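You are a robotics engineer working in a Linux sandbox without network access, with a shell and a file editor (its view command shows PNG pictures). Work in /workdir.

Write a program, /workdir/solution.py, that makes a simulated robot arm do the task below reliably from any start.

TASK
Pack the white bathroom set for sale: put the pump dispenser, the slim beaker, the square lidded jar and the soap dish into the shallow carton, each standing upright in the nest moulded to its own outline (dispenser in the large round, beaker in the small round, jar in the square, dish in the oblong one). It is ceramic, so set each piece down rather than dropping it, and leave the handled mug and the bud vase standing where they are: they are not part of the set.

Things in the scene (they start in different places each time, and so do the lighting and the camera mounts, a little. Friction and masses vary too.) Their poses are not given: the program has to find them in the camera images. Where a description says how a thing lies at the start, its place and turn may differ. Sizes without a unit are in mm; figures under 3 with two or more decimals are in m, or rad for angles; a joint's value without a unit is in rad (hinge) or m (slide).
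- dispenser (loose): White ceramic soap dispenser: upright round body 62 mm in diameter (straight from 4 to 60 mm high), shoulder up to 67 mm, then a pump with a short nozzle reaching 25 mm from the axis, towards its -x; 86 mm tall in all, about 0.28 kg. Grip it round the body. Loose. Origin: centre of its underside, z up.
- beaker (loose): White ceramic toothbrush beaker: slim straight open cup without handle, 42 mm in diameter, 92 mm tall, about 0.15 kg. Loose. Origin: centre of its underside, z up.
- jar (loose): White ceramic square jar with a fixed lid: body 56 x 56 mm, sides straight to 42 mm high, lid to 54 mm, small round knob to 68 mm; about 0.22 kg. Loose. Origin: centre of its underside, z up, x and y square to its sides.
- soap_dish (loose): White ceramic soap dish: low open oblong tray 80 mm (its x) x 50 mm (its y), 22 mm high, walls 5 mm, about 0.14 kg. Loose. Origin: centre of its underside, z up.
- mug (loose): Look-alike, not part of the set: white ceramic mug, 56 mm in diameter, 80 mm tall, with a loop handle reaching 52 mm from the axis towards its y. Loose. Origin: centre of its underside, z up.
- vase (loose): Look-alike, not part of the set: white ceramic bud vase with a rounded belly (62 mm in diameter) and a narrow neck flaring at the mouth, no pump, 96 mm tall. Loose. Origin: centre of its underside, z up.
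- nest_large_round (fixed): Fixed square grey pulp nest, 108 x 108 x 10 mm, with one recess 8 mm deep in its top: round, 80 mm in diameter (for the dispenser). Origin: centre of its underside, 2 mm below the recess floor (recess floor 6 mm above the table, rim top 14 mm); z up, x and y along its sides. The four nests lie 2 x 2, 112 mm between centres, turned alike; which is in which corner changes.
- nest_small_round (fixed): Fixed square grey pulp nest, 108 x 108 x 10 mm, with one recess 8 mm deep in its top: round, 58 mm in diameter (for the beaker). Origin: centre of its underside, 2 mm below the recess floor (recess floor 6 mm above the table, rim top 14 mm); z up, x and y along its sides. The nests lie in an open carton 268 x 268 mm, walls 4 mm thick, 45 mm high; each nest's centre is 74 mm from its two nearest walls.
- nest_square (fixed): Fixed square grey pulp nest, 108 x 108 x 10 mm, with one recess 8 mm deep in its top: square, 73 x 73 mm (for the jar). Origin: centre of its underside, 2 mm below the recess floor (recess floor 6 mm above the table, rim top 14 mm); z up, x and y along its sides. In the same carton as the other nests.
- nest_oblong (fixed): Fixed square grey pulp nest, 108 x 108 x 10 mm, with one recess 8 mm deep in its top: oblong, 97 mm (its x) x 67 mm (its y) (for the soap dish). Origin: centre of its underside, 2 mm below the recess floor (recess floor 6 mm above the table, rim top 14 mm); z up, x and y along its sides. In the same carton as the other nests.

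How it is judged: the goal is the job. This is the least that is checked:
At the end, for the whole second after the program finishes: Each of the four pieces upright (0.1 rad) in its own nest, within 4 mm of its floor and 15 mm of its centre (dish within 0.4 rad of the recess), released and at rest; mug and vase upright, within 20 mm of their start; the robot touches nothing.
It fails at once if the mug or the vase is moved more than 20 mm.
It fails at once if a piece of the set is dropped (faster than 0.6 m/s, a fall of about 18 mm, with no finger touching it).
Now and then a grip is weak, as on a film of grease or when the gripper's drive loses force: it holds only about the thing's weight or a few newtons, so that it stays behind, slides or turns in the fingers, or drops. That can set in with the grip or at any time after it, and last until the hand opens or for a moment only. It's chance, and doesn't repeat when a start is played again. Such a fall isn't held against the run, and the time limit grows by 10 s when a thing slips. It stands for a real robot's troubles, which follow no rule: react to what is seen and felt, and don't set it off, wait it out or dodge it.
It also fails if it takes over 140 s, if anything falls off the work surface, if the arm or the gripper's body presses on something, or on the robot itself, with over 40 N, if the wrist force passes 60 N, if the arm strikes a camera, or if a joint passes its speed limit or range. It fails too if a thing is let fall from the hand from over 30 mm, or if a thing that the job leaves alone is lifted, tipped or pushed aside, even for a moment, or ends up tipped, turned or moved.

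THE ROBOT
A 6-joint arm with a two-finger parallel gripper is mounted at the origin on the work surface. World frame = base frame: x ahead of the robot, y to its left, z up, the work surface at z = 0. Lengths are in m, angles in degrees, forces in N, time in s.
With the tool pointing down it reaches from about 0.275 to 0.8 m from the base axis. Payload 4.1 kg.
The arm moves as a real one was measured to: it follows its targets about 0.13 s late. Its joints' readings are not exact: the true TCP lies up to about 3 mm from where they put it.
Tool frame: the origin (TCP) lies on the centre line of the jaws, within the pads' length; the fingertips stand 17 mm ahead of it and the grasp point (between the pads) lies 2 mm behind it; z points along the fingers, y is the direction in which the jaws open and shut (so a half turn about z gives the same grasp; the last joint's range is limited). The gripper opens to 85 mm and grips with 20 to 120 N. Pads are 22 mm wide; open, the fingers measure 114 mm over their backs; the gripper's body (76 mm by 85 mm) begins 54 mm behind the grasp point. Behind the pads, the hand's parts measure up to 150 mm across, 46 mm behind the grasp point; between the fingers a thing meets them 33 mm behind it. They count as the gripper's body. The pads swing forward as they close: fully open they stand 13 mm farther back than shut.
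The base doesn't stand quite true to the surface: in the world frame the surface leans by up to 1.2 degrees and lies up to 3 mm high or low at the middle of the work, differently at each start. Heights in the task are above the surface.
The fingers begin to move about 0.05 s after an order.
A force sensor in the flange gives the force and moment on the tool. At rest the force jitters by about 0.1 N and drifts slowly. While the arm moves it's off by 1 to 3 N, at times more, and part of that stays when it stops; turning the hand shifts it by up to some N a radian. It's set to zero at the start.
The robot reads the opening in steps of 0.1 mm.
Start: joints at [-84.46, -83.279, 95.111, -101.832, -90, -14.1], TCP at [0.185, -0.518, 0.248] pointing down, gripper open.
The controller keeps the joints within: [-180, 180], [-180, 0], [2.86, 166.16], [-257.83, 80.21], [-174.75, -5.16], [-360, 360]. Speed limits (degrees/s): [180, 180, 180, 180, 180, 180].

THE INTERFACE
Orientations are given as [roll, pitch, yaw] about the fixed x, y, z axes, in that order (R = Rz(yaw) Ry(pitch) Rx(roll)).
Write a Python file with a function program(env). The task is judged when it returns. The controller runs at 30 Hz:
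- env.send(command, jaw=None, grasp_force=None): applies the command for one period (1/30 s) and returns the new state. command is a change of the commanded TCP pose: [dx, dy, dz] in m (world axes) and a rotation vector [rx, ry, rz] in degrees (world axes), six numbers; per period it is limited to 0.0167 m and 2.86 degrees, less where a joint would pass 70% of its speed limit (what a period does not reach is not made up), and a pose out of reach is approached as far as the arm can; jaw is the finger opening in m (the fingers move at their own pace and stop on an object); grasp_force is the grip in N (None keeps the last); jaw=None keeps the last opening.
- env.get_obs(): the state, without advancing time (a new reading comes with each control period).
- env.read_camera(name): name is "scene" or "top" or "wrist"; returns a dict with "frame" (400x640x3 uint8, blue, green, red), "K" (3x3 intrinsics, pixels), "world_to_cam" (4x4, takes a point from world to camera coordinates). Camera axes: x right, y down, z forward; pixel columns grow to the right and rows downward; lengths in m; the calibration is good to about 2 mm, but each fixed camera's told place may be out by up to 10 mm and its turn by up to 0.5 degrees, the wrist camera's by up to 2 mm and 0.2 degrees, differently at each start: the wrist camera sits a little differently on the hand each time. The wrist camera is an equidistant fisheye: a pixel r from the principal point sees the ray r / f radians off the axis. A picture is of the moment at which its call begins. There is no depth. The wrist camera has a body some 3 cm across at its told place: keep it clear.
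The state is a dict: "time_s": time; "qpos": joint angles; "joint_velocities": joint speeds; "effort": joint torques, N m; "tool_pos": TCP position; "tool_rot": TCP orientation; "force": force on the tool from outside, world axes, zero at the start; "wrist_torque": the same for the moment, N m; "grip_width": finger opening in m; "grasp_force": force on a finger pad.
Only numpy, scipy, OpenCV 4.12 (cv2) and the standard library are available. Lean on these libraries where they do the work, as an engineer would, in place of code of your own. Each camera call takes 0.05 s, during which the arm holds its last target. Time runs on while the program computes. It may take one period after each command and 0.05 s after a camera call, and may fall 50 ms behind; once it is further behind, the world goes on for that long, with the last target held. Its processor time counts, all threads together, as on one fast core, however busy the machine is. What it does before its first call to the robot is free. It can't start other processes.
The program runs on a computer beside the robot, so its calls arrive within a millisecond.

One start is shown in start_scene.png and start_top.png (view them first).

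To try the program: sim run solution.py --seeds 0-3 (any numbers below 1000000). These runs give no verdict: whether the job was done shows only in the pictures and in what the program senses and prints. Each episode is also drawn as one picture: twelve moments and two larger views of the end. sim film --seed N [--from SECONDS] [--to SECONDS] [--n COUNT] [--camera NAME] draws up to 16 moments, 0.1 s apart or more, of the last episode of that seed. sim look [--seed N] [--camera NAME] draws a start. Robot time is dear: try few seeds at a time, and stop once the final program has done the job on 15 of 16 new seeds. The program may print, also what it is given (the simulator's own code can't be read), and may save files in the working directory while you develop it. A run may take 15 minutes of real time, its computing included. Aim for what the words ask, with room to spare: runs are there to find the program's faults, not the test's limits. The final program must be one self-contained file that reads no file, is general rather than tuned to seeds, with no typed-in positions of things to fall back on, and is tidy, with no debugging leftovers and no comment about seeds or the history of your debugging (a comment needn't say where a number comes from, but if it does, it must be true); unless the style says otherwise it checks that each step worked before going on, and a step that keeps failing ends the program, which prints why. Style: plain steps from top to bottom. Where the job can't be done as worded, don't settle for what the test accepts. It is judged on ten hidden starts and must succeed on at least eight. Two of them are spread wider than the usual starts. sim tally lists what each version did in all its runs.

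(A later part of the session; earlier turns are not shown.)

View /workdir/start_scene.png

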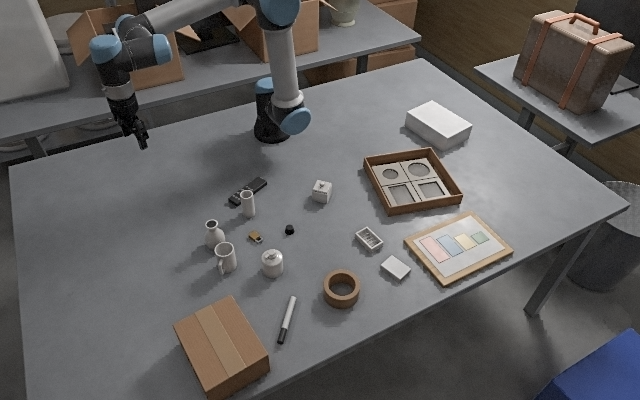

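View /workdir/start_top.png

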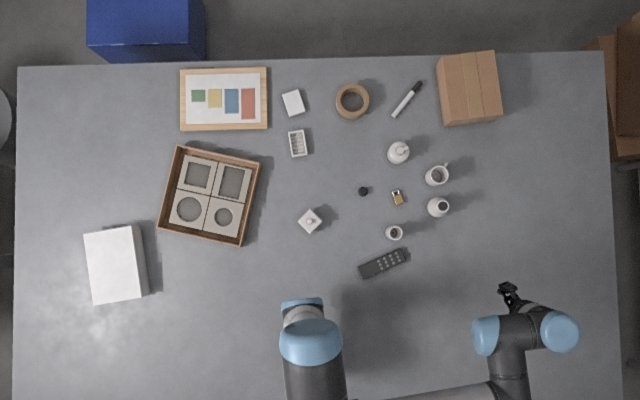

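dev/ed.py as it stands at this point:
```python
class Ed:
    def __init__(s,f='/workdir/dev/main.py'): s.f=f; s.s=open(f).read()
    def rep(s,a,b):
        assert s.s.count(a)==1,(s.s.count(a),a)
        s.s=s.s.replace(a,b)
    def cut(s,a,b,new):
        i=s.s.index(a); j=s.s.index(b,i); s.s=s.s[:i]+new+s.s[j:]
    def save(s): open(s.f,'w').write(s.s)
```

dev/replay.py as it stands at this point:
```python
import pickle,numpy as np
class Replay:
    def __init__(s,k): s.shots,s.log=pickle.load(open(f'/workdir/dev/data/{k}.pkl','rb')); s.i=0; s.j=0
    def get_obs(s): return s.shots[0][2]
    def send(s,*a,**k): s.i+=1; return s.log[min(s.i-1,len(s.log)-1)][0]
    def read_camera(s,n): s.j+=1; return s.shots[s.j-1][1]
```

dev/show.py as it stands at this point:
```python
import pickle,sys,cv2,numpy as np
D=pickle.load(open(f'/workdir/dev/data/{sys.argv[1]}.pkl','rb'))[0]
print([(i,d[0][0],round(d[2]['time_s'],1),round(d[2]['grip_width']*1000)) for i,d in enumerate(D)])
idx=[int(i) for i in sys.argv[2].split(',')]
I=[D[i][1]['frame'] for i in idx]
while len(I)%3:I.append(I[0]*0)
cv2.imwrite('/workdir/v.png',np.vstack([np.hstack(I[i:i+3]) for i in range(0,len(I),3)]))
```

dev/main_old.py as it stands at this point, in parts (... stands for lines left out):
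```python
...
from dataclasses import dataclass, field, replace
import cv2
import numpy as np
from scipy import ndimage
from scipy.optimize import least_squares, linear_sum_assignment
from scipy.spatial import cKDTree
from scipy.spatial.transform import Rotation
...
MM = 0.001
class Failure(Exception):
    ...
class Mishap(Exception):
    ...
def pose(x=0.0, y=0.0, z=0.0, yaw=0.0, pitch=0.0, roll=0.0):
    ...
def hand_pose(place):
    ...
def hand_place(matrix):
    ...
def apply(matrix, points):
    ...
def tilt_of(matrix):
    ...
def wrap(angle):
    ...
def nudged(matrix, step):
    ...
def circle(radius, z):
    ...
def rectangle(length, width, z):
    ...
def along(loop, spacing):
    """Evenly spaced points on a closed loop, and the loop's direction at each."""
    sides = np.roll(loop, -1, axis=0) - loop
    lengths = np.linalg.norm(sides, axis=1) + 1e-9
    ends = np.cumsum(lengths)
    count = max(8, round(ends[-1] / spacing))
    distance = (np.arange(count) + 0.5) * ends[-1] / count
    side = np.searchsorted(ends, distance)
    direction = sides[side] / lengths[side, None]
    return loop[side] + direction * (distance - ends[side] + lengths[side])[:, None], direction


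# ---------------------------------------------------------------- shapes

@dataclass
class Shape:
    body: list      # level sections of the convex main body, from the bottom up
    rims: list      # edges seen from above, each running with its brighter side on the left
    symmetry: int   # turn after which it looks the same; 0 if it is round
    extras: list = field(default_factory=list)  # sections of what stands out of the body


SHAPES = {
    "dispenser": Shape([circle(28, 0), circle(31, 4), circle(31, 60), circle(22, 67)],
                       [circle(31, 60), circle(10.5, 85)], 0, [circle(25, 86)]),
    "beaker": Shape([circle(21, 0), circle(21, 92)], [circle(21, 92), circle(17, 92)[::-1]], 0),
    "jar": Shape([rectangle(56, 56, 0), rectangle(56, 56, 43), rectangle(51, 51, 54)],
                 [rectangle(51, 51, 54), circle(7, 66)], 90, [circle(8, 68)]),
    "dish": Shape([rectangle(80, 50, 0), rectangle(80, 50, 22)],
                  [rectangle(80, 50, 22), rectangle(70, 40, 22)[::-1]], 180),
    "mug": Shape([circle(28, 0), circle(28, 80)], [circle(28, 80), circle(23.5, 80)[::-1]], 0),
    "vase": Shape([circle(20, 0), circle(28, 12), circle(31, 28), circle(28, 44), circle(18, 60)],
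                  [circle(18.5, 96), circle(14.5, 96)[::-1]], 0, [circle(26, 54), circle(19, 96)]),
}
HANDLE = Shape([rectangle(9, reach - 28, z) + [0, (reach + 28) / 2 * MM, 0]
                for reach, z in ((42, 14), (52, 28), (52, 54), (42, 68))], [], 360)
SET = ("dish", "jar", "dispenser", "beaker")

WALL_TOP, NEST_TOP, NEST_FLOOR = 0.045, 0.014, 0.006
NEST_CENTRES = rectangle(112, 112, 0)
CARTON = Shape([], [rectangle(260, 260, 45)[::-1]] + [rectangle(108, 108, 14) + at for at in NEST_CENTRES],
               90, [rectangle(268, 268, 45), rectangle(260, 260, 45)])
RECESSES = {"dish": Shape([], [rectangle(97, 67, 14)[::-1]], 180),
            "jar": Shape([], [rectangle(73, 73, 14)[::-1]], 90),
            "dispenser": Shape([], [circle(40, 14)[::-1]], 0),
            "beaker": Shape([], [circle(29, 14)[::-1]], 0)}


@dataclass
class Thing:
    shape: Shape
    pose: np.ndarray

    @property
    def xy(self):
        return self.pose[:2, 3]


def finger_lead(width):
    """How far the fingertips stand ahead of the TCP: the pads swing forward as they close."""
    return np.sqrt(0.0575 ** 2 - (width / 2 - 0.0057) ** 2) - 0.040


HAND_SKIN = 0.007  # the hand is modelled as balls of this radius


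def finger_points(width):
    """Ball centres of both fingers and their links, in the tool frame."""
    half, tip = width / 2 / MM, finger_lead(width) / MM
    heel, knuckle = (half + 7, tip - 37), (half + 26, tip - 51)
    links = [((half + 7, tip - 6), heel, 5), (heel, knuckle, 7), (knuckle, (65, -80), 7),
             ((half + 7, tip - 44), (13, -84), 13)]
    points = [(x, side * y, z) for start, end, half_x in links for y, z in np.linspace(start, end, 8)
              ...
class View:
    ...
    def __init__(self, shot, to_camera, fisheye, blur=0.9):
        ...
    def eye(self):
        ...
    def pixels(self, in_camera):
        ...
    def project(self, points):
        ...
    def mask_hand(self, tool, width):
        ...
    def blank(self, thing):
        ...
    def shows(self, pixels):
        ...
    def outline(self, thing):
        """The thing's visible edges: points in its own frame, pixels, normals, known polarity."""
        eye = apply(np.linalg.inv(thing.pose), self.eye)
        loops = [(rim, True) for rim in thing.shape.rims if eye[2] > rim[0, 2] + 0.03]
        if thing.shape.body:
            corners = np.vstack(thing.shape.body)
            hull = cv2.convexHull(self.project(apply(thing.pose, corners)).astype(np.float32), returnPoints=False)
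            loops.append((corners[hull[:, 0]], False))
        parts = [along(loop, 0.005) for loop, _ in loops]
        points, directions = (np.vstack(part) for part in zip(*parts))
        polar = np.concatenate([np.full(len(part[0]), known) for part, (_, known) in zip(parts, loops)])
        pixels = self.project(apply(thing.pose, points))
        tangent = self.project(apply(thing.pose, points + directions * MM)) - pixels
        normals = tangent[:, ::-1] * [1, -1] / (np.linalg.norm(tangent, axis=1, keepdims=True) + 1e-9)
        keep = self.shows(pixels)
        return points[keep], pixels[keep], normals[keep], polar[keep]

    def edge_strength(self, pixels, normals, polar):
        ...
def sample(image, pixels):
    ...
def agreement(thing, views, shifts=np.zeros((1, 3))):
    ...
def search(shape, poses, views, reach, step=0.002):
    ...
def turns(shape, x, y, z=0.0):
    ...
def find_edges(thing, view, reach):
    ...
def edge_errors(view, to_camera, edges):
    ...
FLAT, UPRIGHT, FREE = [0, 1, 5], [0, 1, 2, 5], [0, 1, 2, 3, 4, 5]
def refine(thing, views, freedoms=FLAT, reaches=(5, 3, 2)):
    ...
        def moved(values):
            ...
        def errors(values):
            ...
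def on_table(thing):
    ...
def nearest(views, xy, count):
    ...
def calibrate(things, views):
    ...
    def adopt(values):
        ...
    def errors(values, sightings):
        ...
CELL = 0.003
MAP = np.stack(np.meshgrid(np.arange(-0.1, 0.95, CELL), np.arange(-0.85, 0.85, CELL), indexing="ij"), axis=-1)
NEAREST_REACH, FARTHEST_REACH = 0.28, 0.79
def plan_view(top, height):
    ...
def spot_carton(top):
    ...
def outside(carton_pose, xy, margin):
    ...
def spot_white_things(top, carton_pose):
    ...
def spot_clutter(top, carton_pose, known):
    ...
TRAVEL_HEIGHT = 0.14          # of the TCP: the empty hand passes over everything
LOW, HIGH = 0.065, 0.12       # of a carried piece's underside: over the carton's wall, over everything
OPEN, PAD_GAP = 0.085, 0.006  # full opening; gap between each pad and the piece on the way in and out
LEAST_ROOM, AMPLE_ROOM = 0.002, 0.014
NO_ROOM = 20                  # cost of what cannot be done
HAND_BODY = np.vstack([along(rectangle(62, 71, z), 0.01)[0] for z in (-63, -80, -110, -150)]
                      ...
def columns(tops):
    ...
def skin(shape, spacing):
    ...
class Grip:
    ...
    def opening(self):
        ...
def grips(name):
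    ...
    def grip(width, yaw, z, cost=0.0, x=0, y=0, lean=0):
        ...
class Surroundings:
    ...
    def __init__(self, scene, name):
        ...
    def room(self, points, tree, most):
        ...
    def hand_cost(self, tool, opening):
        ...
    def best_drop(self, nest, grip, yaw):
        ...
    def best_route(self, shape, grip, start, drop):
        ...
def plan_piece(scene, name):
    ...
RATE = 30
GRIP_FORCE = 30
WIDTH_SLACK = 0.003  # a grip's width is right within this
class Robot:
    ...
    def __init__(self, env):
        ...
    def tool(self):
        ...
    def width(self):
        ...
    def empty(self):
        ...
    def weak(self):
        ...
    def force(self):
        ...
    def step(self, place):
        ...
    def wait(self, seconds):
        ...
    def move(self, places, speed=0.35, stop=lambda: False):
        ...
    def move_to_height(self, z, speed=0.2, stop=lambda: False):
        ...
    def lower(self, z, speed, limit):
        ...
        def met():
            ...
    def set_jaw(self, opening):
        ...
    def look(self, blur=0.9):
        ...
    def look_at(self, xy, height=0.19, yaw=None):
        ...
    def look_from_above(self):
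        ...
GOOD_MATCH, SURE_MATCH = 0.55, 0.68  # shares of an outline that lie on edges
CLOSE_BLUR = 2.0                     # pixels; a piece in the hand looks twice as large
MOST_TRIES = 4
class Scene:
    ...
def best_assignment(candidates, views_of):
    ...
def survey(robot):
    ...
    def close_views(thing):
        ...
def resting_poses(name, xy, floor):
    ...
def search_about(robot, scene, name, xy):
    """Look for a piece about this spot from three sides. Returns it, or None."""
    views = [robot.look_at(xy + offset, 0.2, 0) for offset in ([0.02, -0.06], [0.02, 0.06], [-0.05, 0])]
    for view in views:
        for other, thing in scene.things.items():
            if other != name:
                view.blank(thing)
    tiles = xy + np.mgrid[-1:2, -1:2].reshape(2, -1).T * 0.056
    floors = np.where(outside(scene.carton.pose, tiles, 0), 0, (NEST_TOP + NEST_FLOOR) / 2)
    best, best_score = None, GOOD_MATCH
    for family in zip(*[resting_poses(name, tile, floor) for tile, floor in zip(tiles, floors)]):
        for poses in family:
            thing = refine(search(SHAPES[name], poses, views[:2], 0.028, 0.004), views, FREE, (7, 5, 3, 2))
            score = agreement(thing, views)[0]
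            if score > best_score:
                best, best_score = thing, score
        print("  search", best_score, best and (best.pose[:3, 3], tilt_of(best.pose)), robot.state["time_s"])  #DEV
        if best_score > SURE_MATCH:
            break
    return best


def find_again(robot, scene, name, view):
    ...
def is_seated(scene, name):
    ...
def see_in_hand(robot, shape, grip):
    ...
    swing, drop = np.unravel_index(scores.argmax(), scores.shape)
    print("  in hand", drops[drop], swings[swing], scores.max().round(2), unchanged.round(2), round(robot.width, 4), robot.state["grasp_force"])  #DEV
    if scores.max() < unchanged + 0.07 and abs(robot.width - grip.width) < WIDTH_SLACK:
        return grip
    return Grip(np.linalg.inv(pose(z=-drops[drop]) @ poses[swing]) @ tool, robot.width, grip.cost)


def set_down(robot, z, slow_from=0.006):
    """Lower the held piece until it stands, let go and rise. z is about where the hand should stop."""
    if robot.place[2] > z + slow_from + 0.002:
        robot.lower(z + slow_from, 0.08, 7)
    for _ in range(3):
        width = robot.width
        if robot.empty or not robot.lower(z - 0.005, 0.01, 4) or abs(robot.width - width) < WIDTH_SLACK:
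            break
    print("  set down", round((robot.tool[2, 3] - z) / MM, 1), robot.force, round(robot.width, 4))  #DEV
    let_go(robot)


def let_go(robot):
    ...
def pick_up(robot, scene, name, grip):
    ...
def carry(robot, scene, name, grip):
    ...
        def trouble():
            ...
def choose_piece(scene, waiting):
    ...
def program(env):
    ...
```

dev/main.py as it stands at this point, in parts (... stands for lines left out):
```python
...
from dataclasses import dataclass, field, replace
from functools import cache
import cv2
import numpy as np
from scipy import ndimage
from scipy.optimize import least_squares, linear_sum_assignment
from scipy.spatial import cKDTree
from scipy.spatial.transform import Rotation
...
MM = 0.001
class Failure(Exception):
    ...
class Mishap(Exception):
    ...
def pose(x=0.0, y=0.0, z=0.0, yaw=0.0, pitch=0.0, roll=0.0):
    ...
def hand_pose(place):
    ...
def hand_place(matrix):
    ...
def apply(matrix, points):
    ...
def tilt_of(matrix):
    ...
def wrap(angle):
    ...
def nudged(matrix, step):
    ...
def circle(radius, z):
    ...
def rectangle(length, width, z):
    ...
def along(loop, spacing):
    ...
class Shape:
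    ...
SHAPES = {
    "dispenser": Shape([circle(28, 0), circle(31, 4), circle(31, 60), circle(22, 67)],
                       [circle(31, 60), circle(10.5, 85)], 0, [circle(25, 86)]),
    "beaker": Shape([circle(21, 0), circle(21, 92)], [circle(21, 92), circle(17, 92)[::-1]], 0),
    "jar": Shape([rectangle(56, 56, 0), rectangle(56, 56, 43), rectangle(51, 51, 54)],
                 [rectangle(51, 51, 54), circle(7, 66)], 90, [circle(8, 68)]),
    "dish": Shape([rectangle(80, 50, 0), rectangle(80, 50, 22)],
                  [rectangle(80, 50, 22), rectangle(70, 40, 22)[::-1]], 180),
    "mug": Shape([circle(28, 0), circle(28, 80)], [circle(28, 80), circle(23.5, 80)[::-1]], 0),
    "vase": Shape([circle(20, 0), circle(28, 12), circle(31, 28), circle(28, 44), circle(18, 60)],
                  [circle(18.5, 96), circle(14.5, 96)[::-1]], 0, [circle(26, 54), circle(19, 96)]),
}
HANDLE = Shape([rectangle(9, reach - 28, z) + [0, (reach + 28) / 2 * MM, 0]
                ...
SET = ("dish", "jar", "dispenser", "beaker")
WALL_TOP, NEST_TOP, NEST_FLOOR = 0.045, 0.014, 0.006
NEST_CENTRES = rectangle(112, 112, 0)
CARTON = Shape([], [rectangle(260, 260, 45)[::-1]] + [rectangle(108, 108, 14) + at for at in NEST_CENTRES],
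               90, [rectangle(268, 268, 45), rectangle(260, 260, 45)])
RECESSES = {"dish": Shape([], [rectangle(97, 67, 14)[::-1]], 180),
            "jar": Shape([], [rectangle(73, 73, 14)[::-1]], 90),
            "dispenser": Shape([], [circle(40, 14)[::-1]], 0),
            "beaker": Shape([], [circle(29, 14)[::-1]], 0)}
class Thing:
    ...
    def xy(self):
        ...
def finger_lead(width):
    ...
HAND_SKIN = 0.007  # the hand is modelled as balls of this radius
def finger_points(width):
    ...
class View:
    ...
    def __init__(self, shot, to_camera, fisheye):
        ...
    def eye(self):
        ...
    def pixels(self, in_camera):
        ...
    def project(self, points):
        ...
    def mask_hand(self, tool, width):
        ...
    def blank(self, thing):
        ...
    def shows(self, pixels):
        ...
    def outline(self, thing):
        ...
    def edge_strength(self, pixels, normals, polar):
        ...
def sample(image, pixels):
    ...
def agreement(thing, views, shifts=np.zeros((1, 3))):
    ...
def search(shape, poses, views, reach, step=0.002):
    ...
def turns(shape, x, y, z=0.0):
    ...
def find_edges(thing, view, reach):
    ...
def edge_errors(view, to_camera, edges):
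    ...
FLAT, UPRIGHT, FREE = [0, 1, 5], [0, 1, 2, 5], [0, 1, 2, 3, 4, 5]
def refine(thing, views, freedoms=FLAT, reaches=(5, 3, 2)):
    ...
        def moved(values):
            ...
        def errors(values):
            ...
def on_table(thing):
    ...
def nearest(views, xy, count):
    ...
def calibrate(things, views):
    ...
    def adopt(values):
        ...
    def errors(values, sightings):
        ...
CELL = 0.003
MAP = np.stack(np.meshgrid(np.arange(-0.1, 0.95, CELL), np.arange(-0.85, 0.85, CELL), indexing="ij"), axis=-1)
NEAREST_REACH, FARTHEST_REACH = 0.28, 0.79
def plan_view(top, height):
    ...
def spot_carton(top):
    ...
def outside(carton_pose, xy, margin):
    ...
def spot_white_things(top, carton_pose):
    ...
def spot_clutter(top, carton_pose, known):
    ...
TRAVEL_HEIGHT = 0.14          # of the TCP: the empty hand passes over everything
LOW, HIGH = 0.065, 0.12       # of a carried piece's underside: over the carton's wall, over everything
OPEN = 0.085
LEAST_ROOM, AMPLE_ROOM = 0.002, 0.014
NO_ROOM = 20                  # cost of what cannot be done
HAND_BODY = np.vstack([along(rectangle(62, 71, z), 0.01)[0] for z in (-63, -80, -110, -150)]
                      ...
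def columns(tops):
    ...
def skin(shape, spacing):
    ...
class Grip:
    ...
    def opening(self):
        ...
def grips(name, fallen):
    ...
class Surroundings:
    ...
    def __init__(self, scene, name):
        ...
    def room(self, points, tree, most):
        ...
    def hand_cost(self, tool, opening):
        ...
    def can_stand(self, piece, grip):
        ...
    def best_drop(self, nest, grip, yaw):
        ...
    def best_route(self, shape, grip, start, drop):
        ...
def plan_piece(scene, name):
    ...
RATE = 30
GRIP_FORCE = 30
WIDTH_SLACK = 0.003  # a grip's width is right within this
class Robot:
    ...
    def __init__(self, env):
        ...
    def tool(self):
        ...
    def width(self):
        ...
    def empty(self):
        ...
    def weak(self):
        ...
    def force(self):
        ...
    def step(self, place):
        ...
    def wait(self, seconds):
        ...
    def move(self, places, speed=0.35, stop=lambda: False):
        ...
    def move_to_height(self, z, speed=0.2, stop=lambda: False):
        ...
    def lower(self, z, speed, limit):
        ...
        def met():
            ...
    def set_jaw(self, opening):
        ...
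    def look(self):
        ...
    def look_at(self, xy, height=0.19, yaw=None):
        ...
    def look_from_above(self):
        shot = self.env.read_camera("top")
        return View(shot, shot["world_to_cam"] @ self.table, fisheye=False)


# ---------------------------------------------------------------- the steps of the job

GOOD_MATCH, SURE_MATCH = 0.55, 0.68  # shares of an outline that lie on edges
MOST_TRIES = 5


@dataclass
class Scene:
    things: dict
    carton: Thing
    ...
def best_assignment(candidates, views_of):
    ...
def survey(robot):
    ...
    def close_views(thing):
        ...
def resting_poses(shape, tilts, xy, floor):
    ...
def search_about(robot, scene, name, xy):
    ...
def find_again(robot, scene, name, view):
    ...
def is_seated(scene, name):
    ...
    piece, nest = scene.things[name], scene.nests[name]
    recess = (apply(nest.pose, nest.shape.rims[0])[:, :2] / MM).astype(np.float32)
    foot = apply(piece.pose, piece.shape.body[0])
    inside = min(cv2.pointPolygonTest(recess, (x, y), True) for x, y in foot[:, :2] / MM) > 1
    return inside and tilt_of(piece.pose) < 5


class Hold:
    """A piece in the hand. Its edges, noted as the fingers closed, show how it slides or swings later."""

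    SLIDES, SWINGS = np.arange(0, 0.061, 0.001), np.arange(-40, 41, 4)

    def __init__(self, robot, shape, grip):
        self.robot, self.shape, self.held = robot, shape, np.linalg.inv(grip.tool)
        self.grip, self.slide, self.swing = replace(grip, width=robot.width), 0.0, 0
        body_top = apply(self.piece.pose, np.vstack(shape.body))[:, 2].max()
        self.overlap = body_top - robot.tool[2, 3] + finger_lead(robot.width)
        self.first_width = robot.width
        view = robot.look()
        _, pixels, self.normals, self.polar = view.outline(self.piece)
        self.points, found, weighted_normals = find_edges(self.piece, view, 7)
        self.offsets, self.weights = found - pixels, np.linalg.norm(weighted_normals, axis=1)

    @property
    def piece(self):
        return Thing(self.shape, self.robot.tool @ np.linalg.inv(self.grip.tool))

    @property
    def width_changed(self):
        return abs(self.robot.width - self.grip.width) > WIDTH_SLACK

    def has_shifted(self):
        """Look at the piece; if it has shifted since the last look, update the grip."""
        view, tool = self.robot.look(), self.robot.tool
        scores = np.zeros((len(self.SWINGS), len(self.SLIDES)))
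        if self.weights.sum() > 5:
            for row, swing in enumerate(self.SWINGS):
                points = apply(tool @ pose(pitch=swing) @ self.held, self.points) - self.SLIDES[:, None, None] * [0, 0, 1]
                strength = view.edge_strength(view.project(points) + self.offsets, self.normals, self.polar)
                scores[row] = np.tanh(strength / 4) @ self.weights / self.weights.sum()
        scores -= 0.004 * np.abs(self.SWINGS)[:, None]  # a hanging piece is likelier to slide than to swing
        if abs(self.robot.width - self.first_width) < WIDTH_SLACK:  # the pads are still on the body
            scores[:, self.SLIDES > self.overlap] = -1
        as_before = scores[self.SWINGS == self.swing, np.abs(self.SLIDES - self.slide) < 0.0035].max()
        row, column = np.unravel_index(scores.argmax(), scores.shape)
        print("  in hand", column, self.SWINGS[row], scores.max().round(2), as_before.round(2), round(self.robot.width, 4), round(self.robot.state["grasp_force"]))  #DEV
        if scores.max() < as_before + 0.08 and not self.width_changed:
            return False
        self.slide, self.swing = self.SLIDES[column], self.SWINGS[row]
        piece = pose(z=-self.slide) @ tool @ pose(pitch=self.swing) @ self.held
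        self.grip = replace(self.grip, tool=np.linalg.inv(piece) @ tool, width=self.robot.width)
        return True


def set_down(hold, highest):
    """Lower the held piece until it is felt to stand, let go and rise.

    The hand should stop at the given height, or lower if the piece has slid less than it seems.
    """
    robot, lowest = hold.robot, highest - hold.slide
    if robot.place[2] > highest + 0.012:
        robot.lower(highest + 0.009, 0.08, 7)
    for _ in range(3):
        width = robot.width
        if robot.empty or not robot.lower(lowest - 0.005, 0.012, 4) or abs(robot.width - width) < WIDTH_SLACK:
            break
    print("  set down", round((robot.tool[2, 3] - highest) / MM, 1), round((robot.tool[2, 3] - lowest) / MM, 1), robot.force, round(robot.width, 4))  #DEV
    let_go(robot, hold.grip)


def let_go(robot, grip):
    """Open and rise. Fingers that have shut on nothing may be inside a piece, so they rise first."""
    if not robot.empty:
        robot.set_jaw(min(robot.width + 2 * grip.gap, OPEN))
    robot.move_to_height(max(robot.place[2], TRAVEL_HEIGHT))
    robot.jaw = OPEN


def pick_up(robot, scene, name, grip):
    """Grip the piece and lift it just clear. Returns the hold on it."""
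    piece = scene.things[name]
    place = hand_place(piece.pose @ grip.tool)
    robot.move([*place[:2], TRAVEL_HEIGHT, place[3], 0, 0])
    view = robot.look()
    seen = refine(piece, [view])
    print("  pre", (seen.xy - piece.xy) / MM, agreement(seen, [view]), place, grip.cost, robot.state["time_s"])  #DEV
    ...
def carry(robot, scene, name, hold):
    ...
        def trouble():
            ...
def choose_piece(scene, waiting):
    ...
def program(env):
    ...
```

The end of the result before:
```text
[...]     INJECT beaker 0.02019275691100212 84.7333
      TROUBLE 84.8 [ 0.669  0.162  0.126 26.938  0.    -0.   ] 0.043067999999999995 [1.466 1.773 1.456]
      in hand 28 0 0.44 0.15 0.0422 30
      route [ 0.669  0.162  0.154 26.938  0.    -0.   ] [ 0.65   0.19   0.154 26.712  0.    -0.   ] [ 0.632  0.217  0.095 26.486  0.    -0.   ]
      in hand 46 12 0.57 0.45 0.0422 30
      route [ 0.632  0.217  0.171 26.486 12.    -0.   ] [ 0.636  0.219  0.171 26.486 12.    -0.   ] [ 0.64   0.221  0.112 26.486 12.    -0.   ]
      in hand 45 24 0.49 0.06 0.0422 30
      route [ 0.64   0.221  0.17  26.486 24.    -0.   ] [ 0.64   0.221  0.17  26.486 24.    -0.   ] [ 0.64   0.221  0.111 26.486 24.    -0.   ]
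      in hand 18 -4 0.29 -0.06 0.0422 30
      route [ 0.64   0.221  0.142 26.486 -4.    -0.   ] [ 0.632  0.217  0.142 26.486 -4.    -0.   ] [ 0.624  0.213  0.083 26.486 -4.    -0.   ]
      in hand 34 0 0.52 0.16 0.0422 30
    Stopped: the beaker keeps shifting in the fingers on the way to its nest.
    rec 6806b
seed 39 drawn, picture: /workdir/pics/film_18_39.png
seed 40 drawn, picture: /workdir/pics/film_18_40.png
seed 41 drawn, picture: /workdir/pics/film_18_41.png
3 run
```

```bash
cd /workdir; cat > dev/crop.py <<'E'
import pickle,sys,cv2,numpy as np
O=[]
for a in sys.argv[1:]:
    k,t0,t1=a.split(':'); D=pickle.load(open(f'/workdir/dev/data/{k}.pkl','rb'))[0]
    for n,c,o in D:
        if float(t0)<=o['time_s']<=float(t1):
            im=cv2.resize(c['frame'][70:350,190:520],None,fx=1.2,fy=1.2); cv2.putText(im,f"{k} {o['time_s']:.1f} w{o['grip_width']*1000:.1f}",(3,15),0,.5,(0,255,255)); O.append(im)
while len(O)%5:O.append(O[0]*0)
cv2.imwrite('/workdir/v.png',np.vstack([np.hstack(O[i:i+5]) for i in range(0,len(O),5)]))
E
python3 dev/crop.py e7b92:36:45.5 6806b:70:73 6806b:81:95 ea67c:62:65 ea67c:75:79 ea67c:84:99
```

View /workdir/v.png

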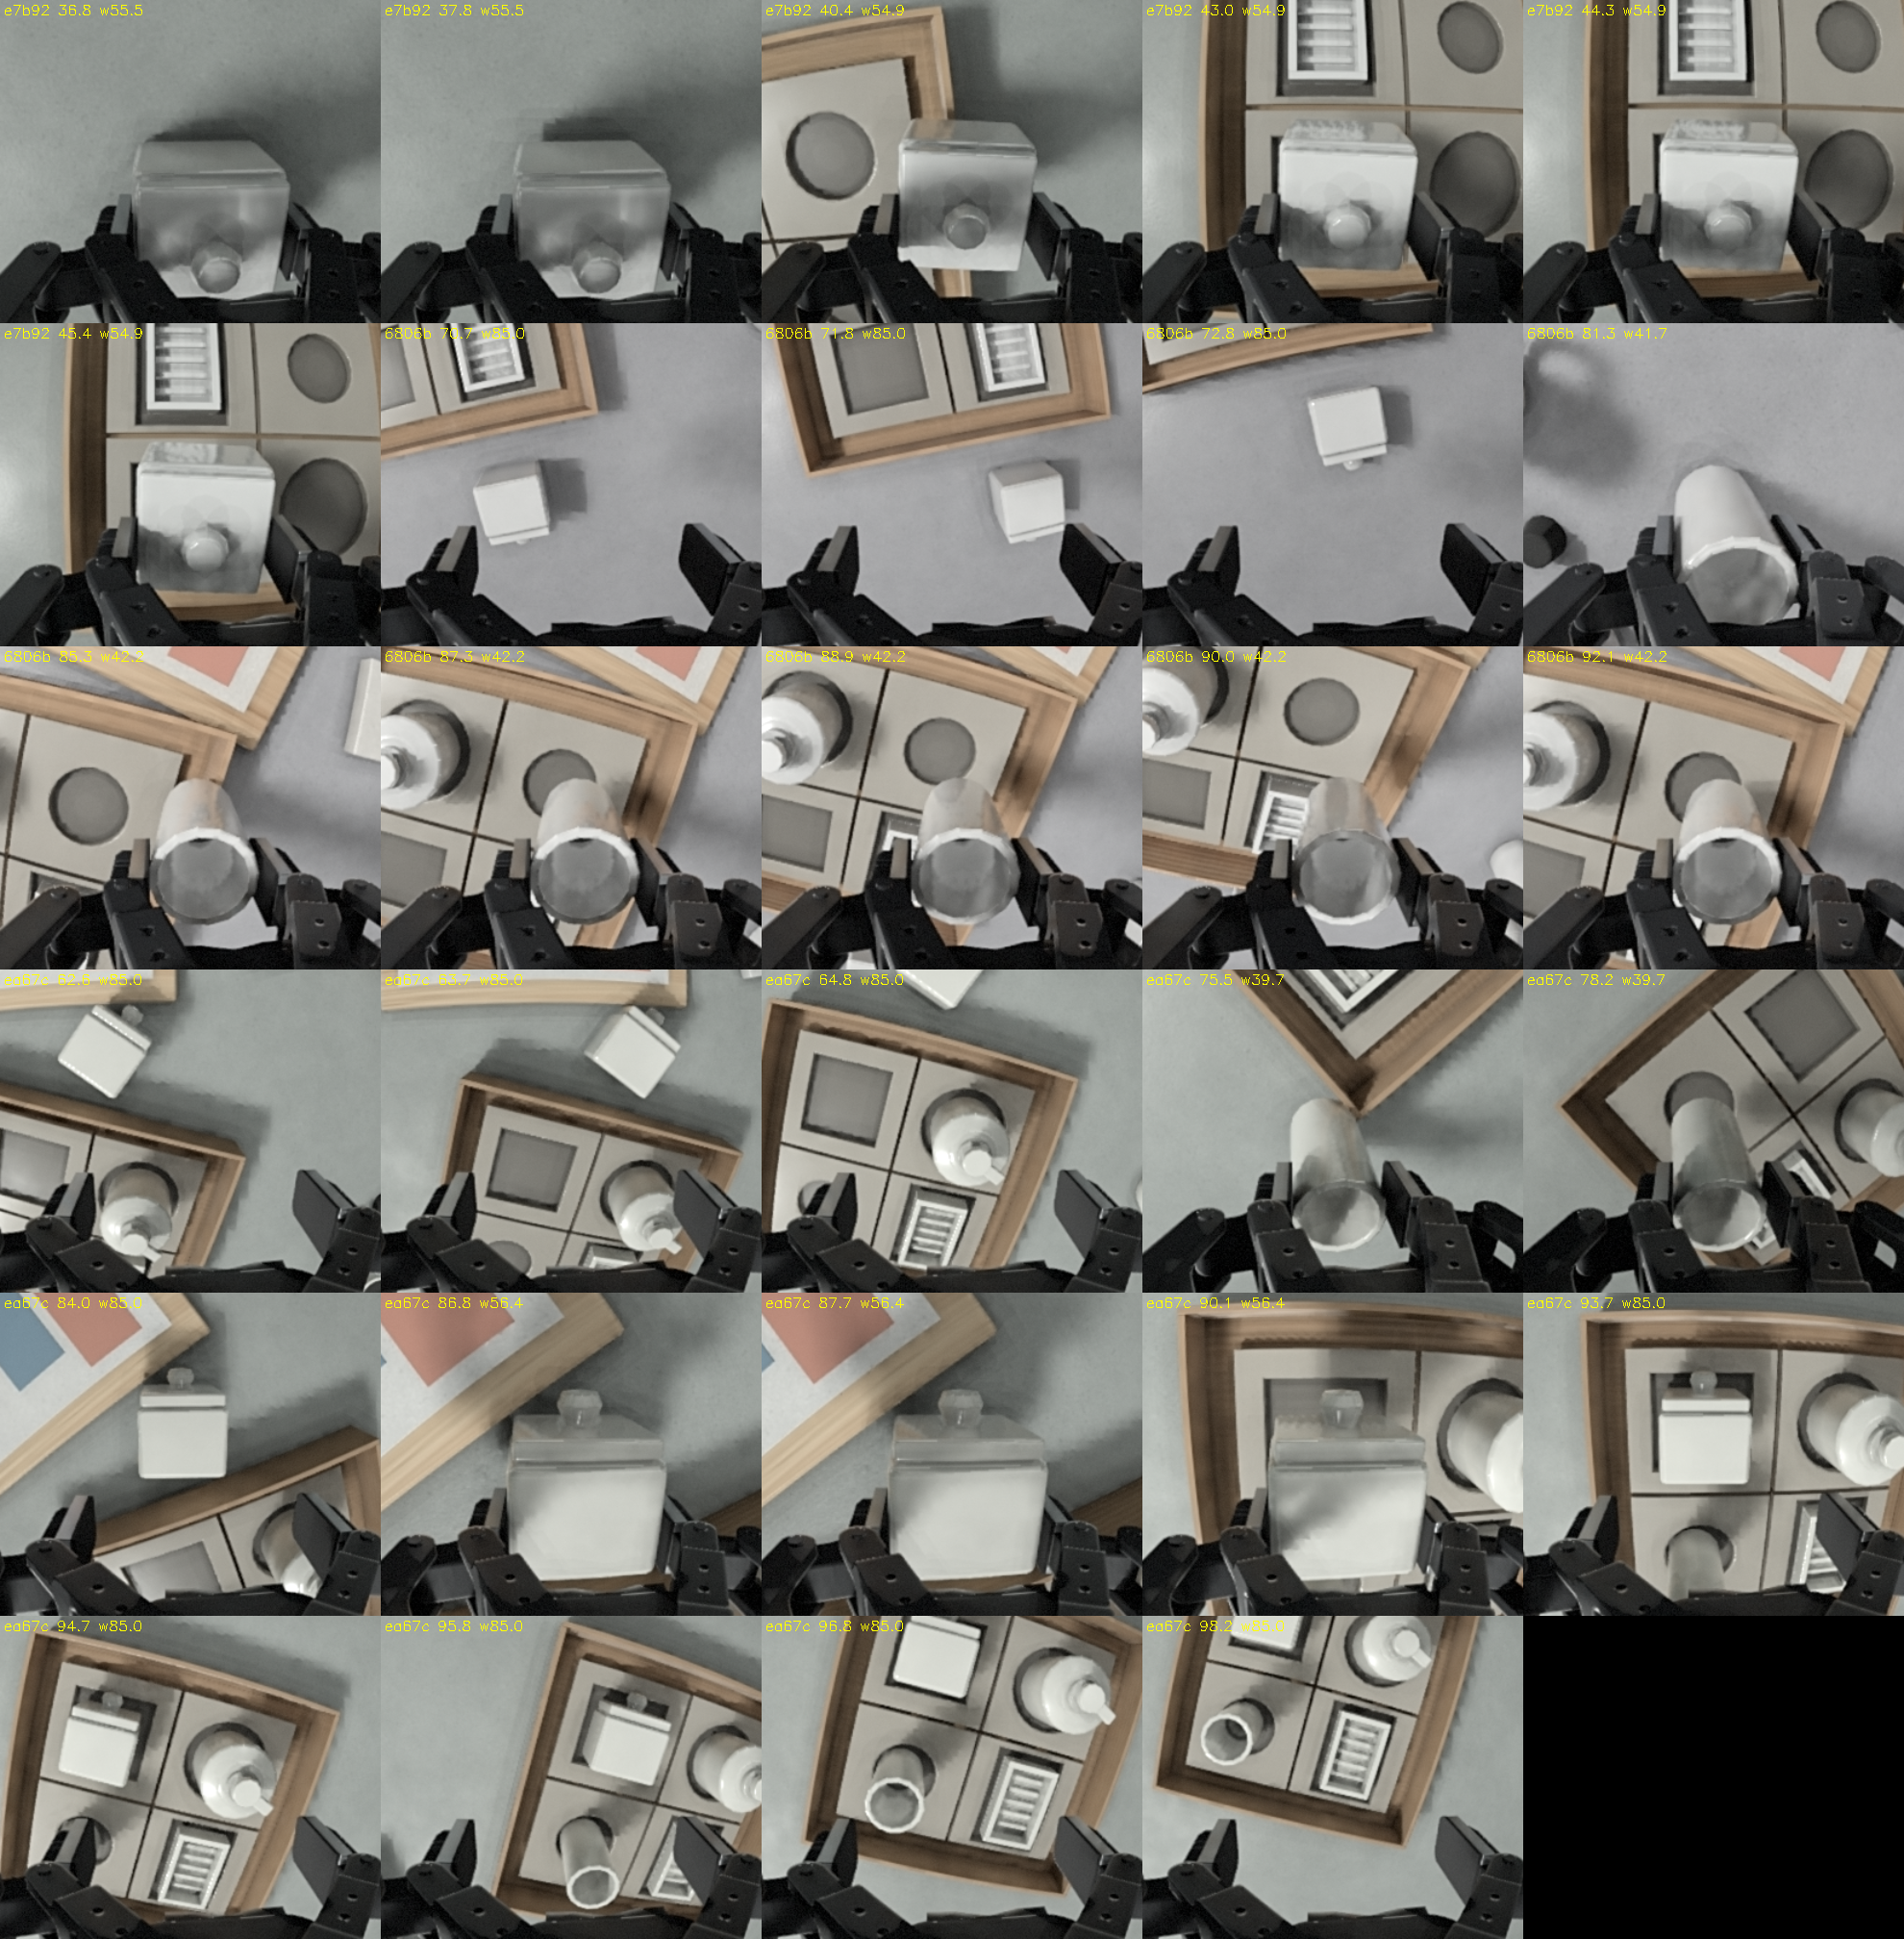

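```bash
cd /workdir; cp dev/main.py dev/main_old.py; cat > dev/x_rec.py <<'E'
import sys; sys.path.insert(0,'/workdir/dev')
import main_old as main,io,contextlib,copy
from replay import *
H=[];S=[]
for k in ['e7b92','ea67c','6806b']:
    env=Replay(k); oi=main.Hold.__init__; oh=main.Hold.has_shifted; os_=main.search_about
    def rec(r): shot=env.shots[env.j-1][1]; return (shot,r.camera_seat@shot['world_to_cam']@r.table,r.tool,r.width,r.state['time_s'])
    def init(s,robot,shape,grip):
        oi(s,robot,shape,grip); H.append((k,[n for n in main.SHAPES if main.SHAPES[n] is shape][0],grip.tool,[rec(robot)]))
    def hs(s):
        r=oh(s); H[-1][3].append(rec(s.robot)); return r
    def sa(robot,scene,name,xy):
        L=[]; ol=robot.look
        def look(): v=ol(); L.append(rec(robot)); return v
        robot.look=look; r=os_(robot,scene,name,xy); del robot.look
        S.append((k,name,xy.copy(),{n:t.pose.copy() for n,t in scene.things.items()},scene.carton.pose,L)); return r
    main.Hold.__init__=init; main.Hold.has_shifted=hs; main.search_about=sa
    with contextlib.redirect_stdout(io.StringIO()): main.program(env)
    main.Hold.__init__=oi; main.Hold.has_shifted=oh; main.search_about=os_
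pickle.dump((H,S),open('/workdir/dev/data/rec.pk','wb')); print(len(H),len(S))
E
OMP_NUM_THREADS=1 python3 dev/x_rec.py
python3 - <<'E'
import sys; sys.path.insert(0,'/workdir/dev')
from ed import Ed
e=Ed()
e.cut('@dataclass\nclass Shape','    "dish": Shape(','''@dataclass
class Shape:
    body: list      # level sections of the convex main body, from the bottom up
    rims: list      # edges seen from above, each running with its brighter side on the left
    symmetry: int   # turn after which it looks the same; 0 if it is round
    extras: list = field(default_factory=list)  # sections of what else the hand must keep clear of
    knob: list = field(default_factory=list)    # sections of a small part that shows which end is the top
    sides: list = field(default_factory=list)   # flat faces that are uppermost when it has fallen over


SHAPES = {
    "dispenser": Shape([circle(28, 0), circle(31, 4), circle(31, 60), circle(22, 67)],
                       [circle(31, 60), circle(10.5, 85)], 0,
                       extras=[circle(25, 86)], knob=[circle(10.5, 79), circle(10.5, 86)]),
    "beaker": Shape([circle(21, 0), circle(21, 92)], [circle(21, 92), circle(17, 92)[::-1]], 0),
    "jar": Shape([rectangle(56, 56, 0), rectangle(56, 56, 43), rectangle(51, 51, 54)],
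                 [rectangle(51, 51, 54), circle(7, 66)], 90,
                 extras=[circle(8, 68)], knob=[circle(5, 57), circle(7.5, 63), circle(6, 68)],
                 sides=[apply(pose(z=0.021, yaw=yaw, pitch=90), rectangle(42, 55, 28)) for yaw in range(0, 360, 90)]),
''')
e.cut('        loops = [(rim, True)','        parts = [along','''        loops = [(rim, True) for rim in thing.shape.rims if eye[2] > rim[0, 2] + 0.03 and thing.pose[2, 2] > 0.4]
        for side in thing.shape.sides:
            normal = np.cross(side[1] - side[0], side[2] - side[1])
            if thing.pose[2, :3] @ normal > 0.8 * np.linalg.norm(normal):
                loops.append((side, True))
        for sections in (thing.shape.body, thing.shape.knob if thing.pose[2, 2] < 0.7 else []):
            if sections:
                corners = np.vstack(sections)
                flat = self.project(apply(thing.pose, corners)).astype(np.float32)
                loops.append((corners[cv2.convexHull(flat, returnPoints=False)[:, 0]], False))
''')
e.rep('count = max(8, ','count = max(14, ')
e.rep('''        if best_score > SURE_MATCH:
''','''        if best_score > SURE_MATCH and tilts != [0]:
''')
e.cut('class Hold:','def set_down','''class Hold:
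    """A piece in the hand. Its edges are noted in the wrist picture, so that any later shift shows."""

    SLIDES, SWINGS = np.arange(0, 0.061, 0.001), np.arange(-40, 41, 4)

    def __init__(self, robot, shape, grip):
        self.robot, self.shape = robot, shape
        self.first = self.grip = replace(grip, width=robot.width)
        self.note_edges(robot.look())

    @property
    def piece(self):
        return Thing(self.shape, self.robot.tool @ np.linalg.inv(self.grip.tool))

    @property
    def slide(self):
        """How far the piece seems to have slid out of the fingers since they closed."""
        return max(0, self.grip.tool[2, 3] - self.first.tool[2, 3])

    @property
    def width_changed(self):
        return abs(self.robot.width - self.grip.width) > WIDTH_SLACK

    def note_edges(self, view):
        _, pixels, self.normals, self.polar = view.outline(self.piece)
        self.points, found, weighted_normals = find_edges(self.piece, view, 7)
        self.offsets, self.weights = found - pixels, np.linalg.norm(weighted_normals, axis=1)

    def swung(self, swing):
        return self.robot.tool @ pose(pitch=swing) @ np.linalg.inv(self.grip.tool)

    def longest_slide(self):
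        """While the width is right, the body's top cannot have passed the fingertips."""
        if self.width_changed:
            return self.SLIDES[-1]
        top = apply(self.piece.pose, np.vstack(self.shape.body))[:, 2].max()
        return max(top - self.robot.tool[2, 3] + finger_lead(self.robot.width), 0.004)

    def edges_moved(self, view):
        """Whether the noted edges have gone, or fit a slid or swung piece better than one that stayed."""
        if self.weights.sum() < 5:
            return False
        slides, scores = self.SLIDES[self.SLIDES <= self.longest_slide()], []
        for swing in self.SWINGS:
            pixels = view.project(apply(self.swung(swing), self.points) - slides[:, None, None] * [0, 0, 1])
            strength = view.edge_strength(pixels + self.offsets, self.normals, self.polar)
            scores.append(np.tanh(strength / 4) @ self.weights / self.weights.sum() - SWING_DOUBT * abs(swing))
        stayed = np.array(scores)[self.SWINGS == 0, slides < 0.0035].max()
        print("  in hand", np.max(scores).round(2), stayed.round(2), round(self.robot.width, 4), round(self.robot.state["grasp_force"]))  #DEV
        return stayed < 0.35 or np.max(scores) > stayed + 0.08

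    def has_shifted(self):
        """Look at the piece; if it has shifted since the last look, measure the grip afresh."""
        view, tool = self.robot.look(), self.robot.tool
        if self.robot.empty:
            return True
        if not (self.width_changed or self.edges_moved(view)):
            return False
        shifts = np.array([x * tool[:3, 0] - [0, 0, z] for x in np.arange(-5, 6) * 0.002 for z in np.arange(6) * 0.002])
        guesses = []
        for swing in self.SWINGS:
            for slide in np.arange(0, self.longest_slide(), 0.012):
                start = pose(z=-slide) @ self.swung(swing)
                scores = agreement(Thing(self.shape, start), [view], shifts) - SWING_DOUBT * abs(swing)
                guesses.append((scores.max(), pose(*shifts[scores.argmax()]) @ start))
        piece = refine(Thing(self.shape, max(guesses, key=lambda guess: guess[0])[1]), [view], FREE, (6, 4))
        self.grip = replace(self.grip, tool=np.linalg.inv(piece.pose) @ tool, width=self.robot.width)
        print("  shifted", hand_place(self.grip.tool), agreement(piece, [view]))  #DEV
        self.note_edges(view)
        return True


''')
e.rep('MOST_TRIES = 5','SWING_DOUBT = 0.004                  # a degree: a hanging piece is likelier to slide than to swing\nMOST_TRIES = 5')
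e.save()
E
cat > dev/t_rec.py <<'E'
import sys; sys.path.insert(0,'/workdir/dev')
from main import *
import pickle,time
np.set_printoptions(precision=3,suppress=True,linewidth=200)
H,S=pickle.load(open('/workdir/dev/data/rec.pk','rb')); O=[]
class FR:
    def __init__(s,L): s.L=L; s.i=-1; s.set(0); s.empty=False
    def set(s,i): _,_,s.tool,s.width,t=s.L[i]; s.state=dict(time_s=t,grasp_force=30); s.empty=s.width<.002
    def look(s):
        s.i+=1; s.set(s.i); shot,tc=s.L[s.i][:2]; v=View(shot,tc,True); v.mask_hand(s.tool,s.width); s.v=v; return v
    def look_at(s,*a): return s.look()
def draw(v,t,c=(355,210)):
    im=cv2.resize(v.frame,None,fx=1.5,fy=1.5,interpolation=cv2.INTER_CUBIC)
    for p in v.outline(t)[1]: cv2.circle(im,np.round(p*1.5+.25).astype(int),1,(0,0,255),-1)
    O.append(im[90:510,300:760])
for k,name,tool,L in H:
    r=FR(L); h=Hold(r,SHAPES[name],Grip(tool,0,0.006,0)); print(k,name)
    for i in range(len(L)-1):
        t=time.time()
        if h.has_shifted() and not r.empty: draw(r.v,h.piece); print(time.time()-t)
for k,name,xy,th,cp,L in S:
    r=FR(L); sc=Scene({n:Thing(SHAPES.get(n,HANDLE),p) for n,p in th.items()},Thing(CARTON,cp),{},None); print(k,name)
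    t=time.time(); f=search_about(r,sc,name,xy); print(time.time()-t)
    r.i=-1; draw(r.look(),f); draw(r.look(),f)
while len(O)%4:O.append(O[0]*0)
cv2.imwrite('/workdir/v.png',np.vstack([np.hstack(O[i:i+4]) for i in range(0,len(O),4)]))
E
OMP_NUM_THREADS=1 python3 dev/t_rec.py
```

View /workdir/v.png

```text
11 3
e7b92 dish
  in hand 0.93 0.93 0.0491 30
  in hand 0.92 0.92 0.0491 30
e7b92 jar
  in hand 0.91 0.91 0.0555 30
  in hand 0.48 0.21 0.0549 30
  shifted [ -0.001   0.004   0.061 -88.622 -11.614   3.168] [0.653]
0.07980895042419434
  in hand 0.68 0.68 0.0549 30
  in hand 0.67 0.66 0.0549 30
  in hand 0.68 0.68 0.0549 30
  in hand 0.7 0.68 0.0549 30
ea67c dispenser
  in hand 0.84 0.84 0.0608 30
  in hand 0.76 0.76 0.0608 30
ea67c dish
  in hand 0.95 0.95 0.0491 30
  in hand 0.89 0.88 0.0491 30
ea67c jar
  in hand 0.87 0.87 0.0555 30
ea67c beaker
  in hand 0.97 0.97 0.0407 30
  in hand 0.55 0.29 0.0397 30
  shifted [  0.016  -0.002   0.098 -10.493   9.118  -0.97 ] [0.718]
0.07274913787841797
  in hand 0.91 0.91 0.0397 30
ea67c jar
  in hand 0.78 0.78 0.0564 30
  in hand 0.67 0.67 0.0564 30
6806b dish
  in hand 0.94 0.94 0.049 30
  in hand 0.91 0.91 0.049 30
6806b dispenser
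  in hand 0.89 0.89 0.0608 30
  in hand 0.68 0.68 0.0608 30
6806b jar
  in hand 0.92 0.92 0.0555 30
6806b beaker
  in hand 0.98 0.98 0.0417 30
  in hand 0.44 0.15 0.0422 30
  shifted [  0.003   0.001   0.081  31.2   -23.057   0.926] [0.745]
0.0731661319732666
  in hand 0.97 0.97 0.0422 30
  in hand 0.85 0.85 0.0422 30
  in hand 0.43 0.24 0.0422 30
  shifted [ -0.      0.001   0.099  28.427 -35.087   4.559] [0.45]
0.07465863227844238
  in hand 0.55 0.37 0.0422 30
  shifted [ -0.003  -0.      0.105  31.481 -36.931   3.147] [0.697]
0.045209407806396484
ea67c jar
  search 0.7213574165623642 (array([0.679, 0.188, 0.004]), np.float64(3.8952915877440866)) 64.75
  search 0.8720913950352639 (array([0.658, 0.205, 0.025]), np.float64(90.21500447275685)) 64.75
3.0564661026000977
ea67c jar
  search 0.7519936843163467 (array([0.558, 0.278, 0.01 ]), np.float64(4.02583358377497)) 96.8167
  search 0.7519936843163467 (array([0.558, 0.278, 0.01 ]), np.float64(4.02583358377497)) 96.8167
2.9246890544891357
6806b jar
  search 0.635928107597323 (array([0.378, 0.171, 0.004]), np.float64(5.495465459781504)) 72.8333
  search 0.8202239916744695 (array([0.405, 0.177, 0.024]), np.float64(86.37666943600671)) 72.8333
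2.902832508087158
```

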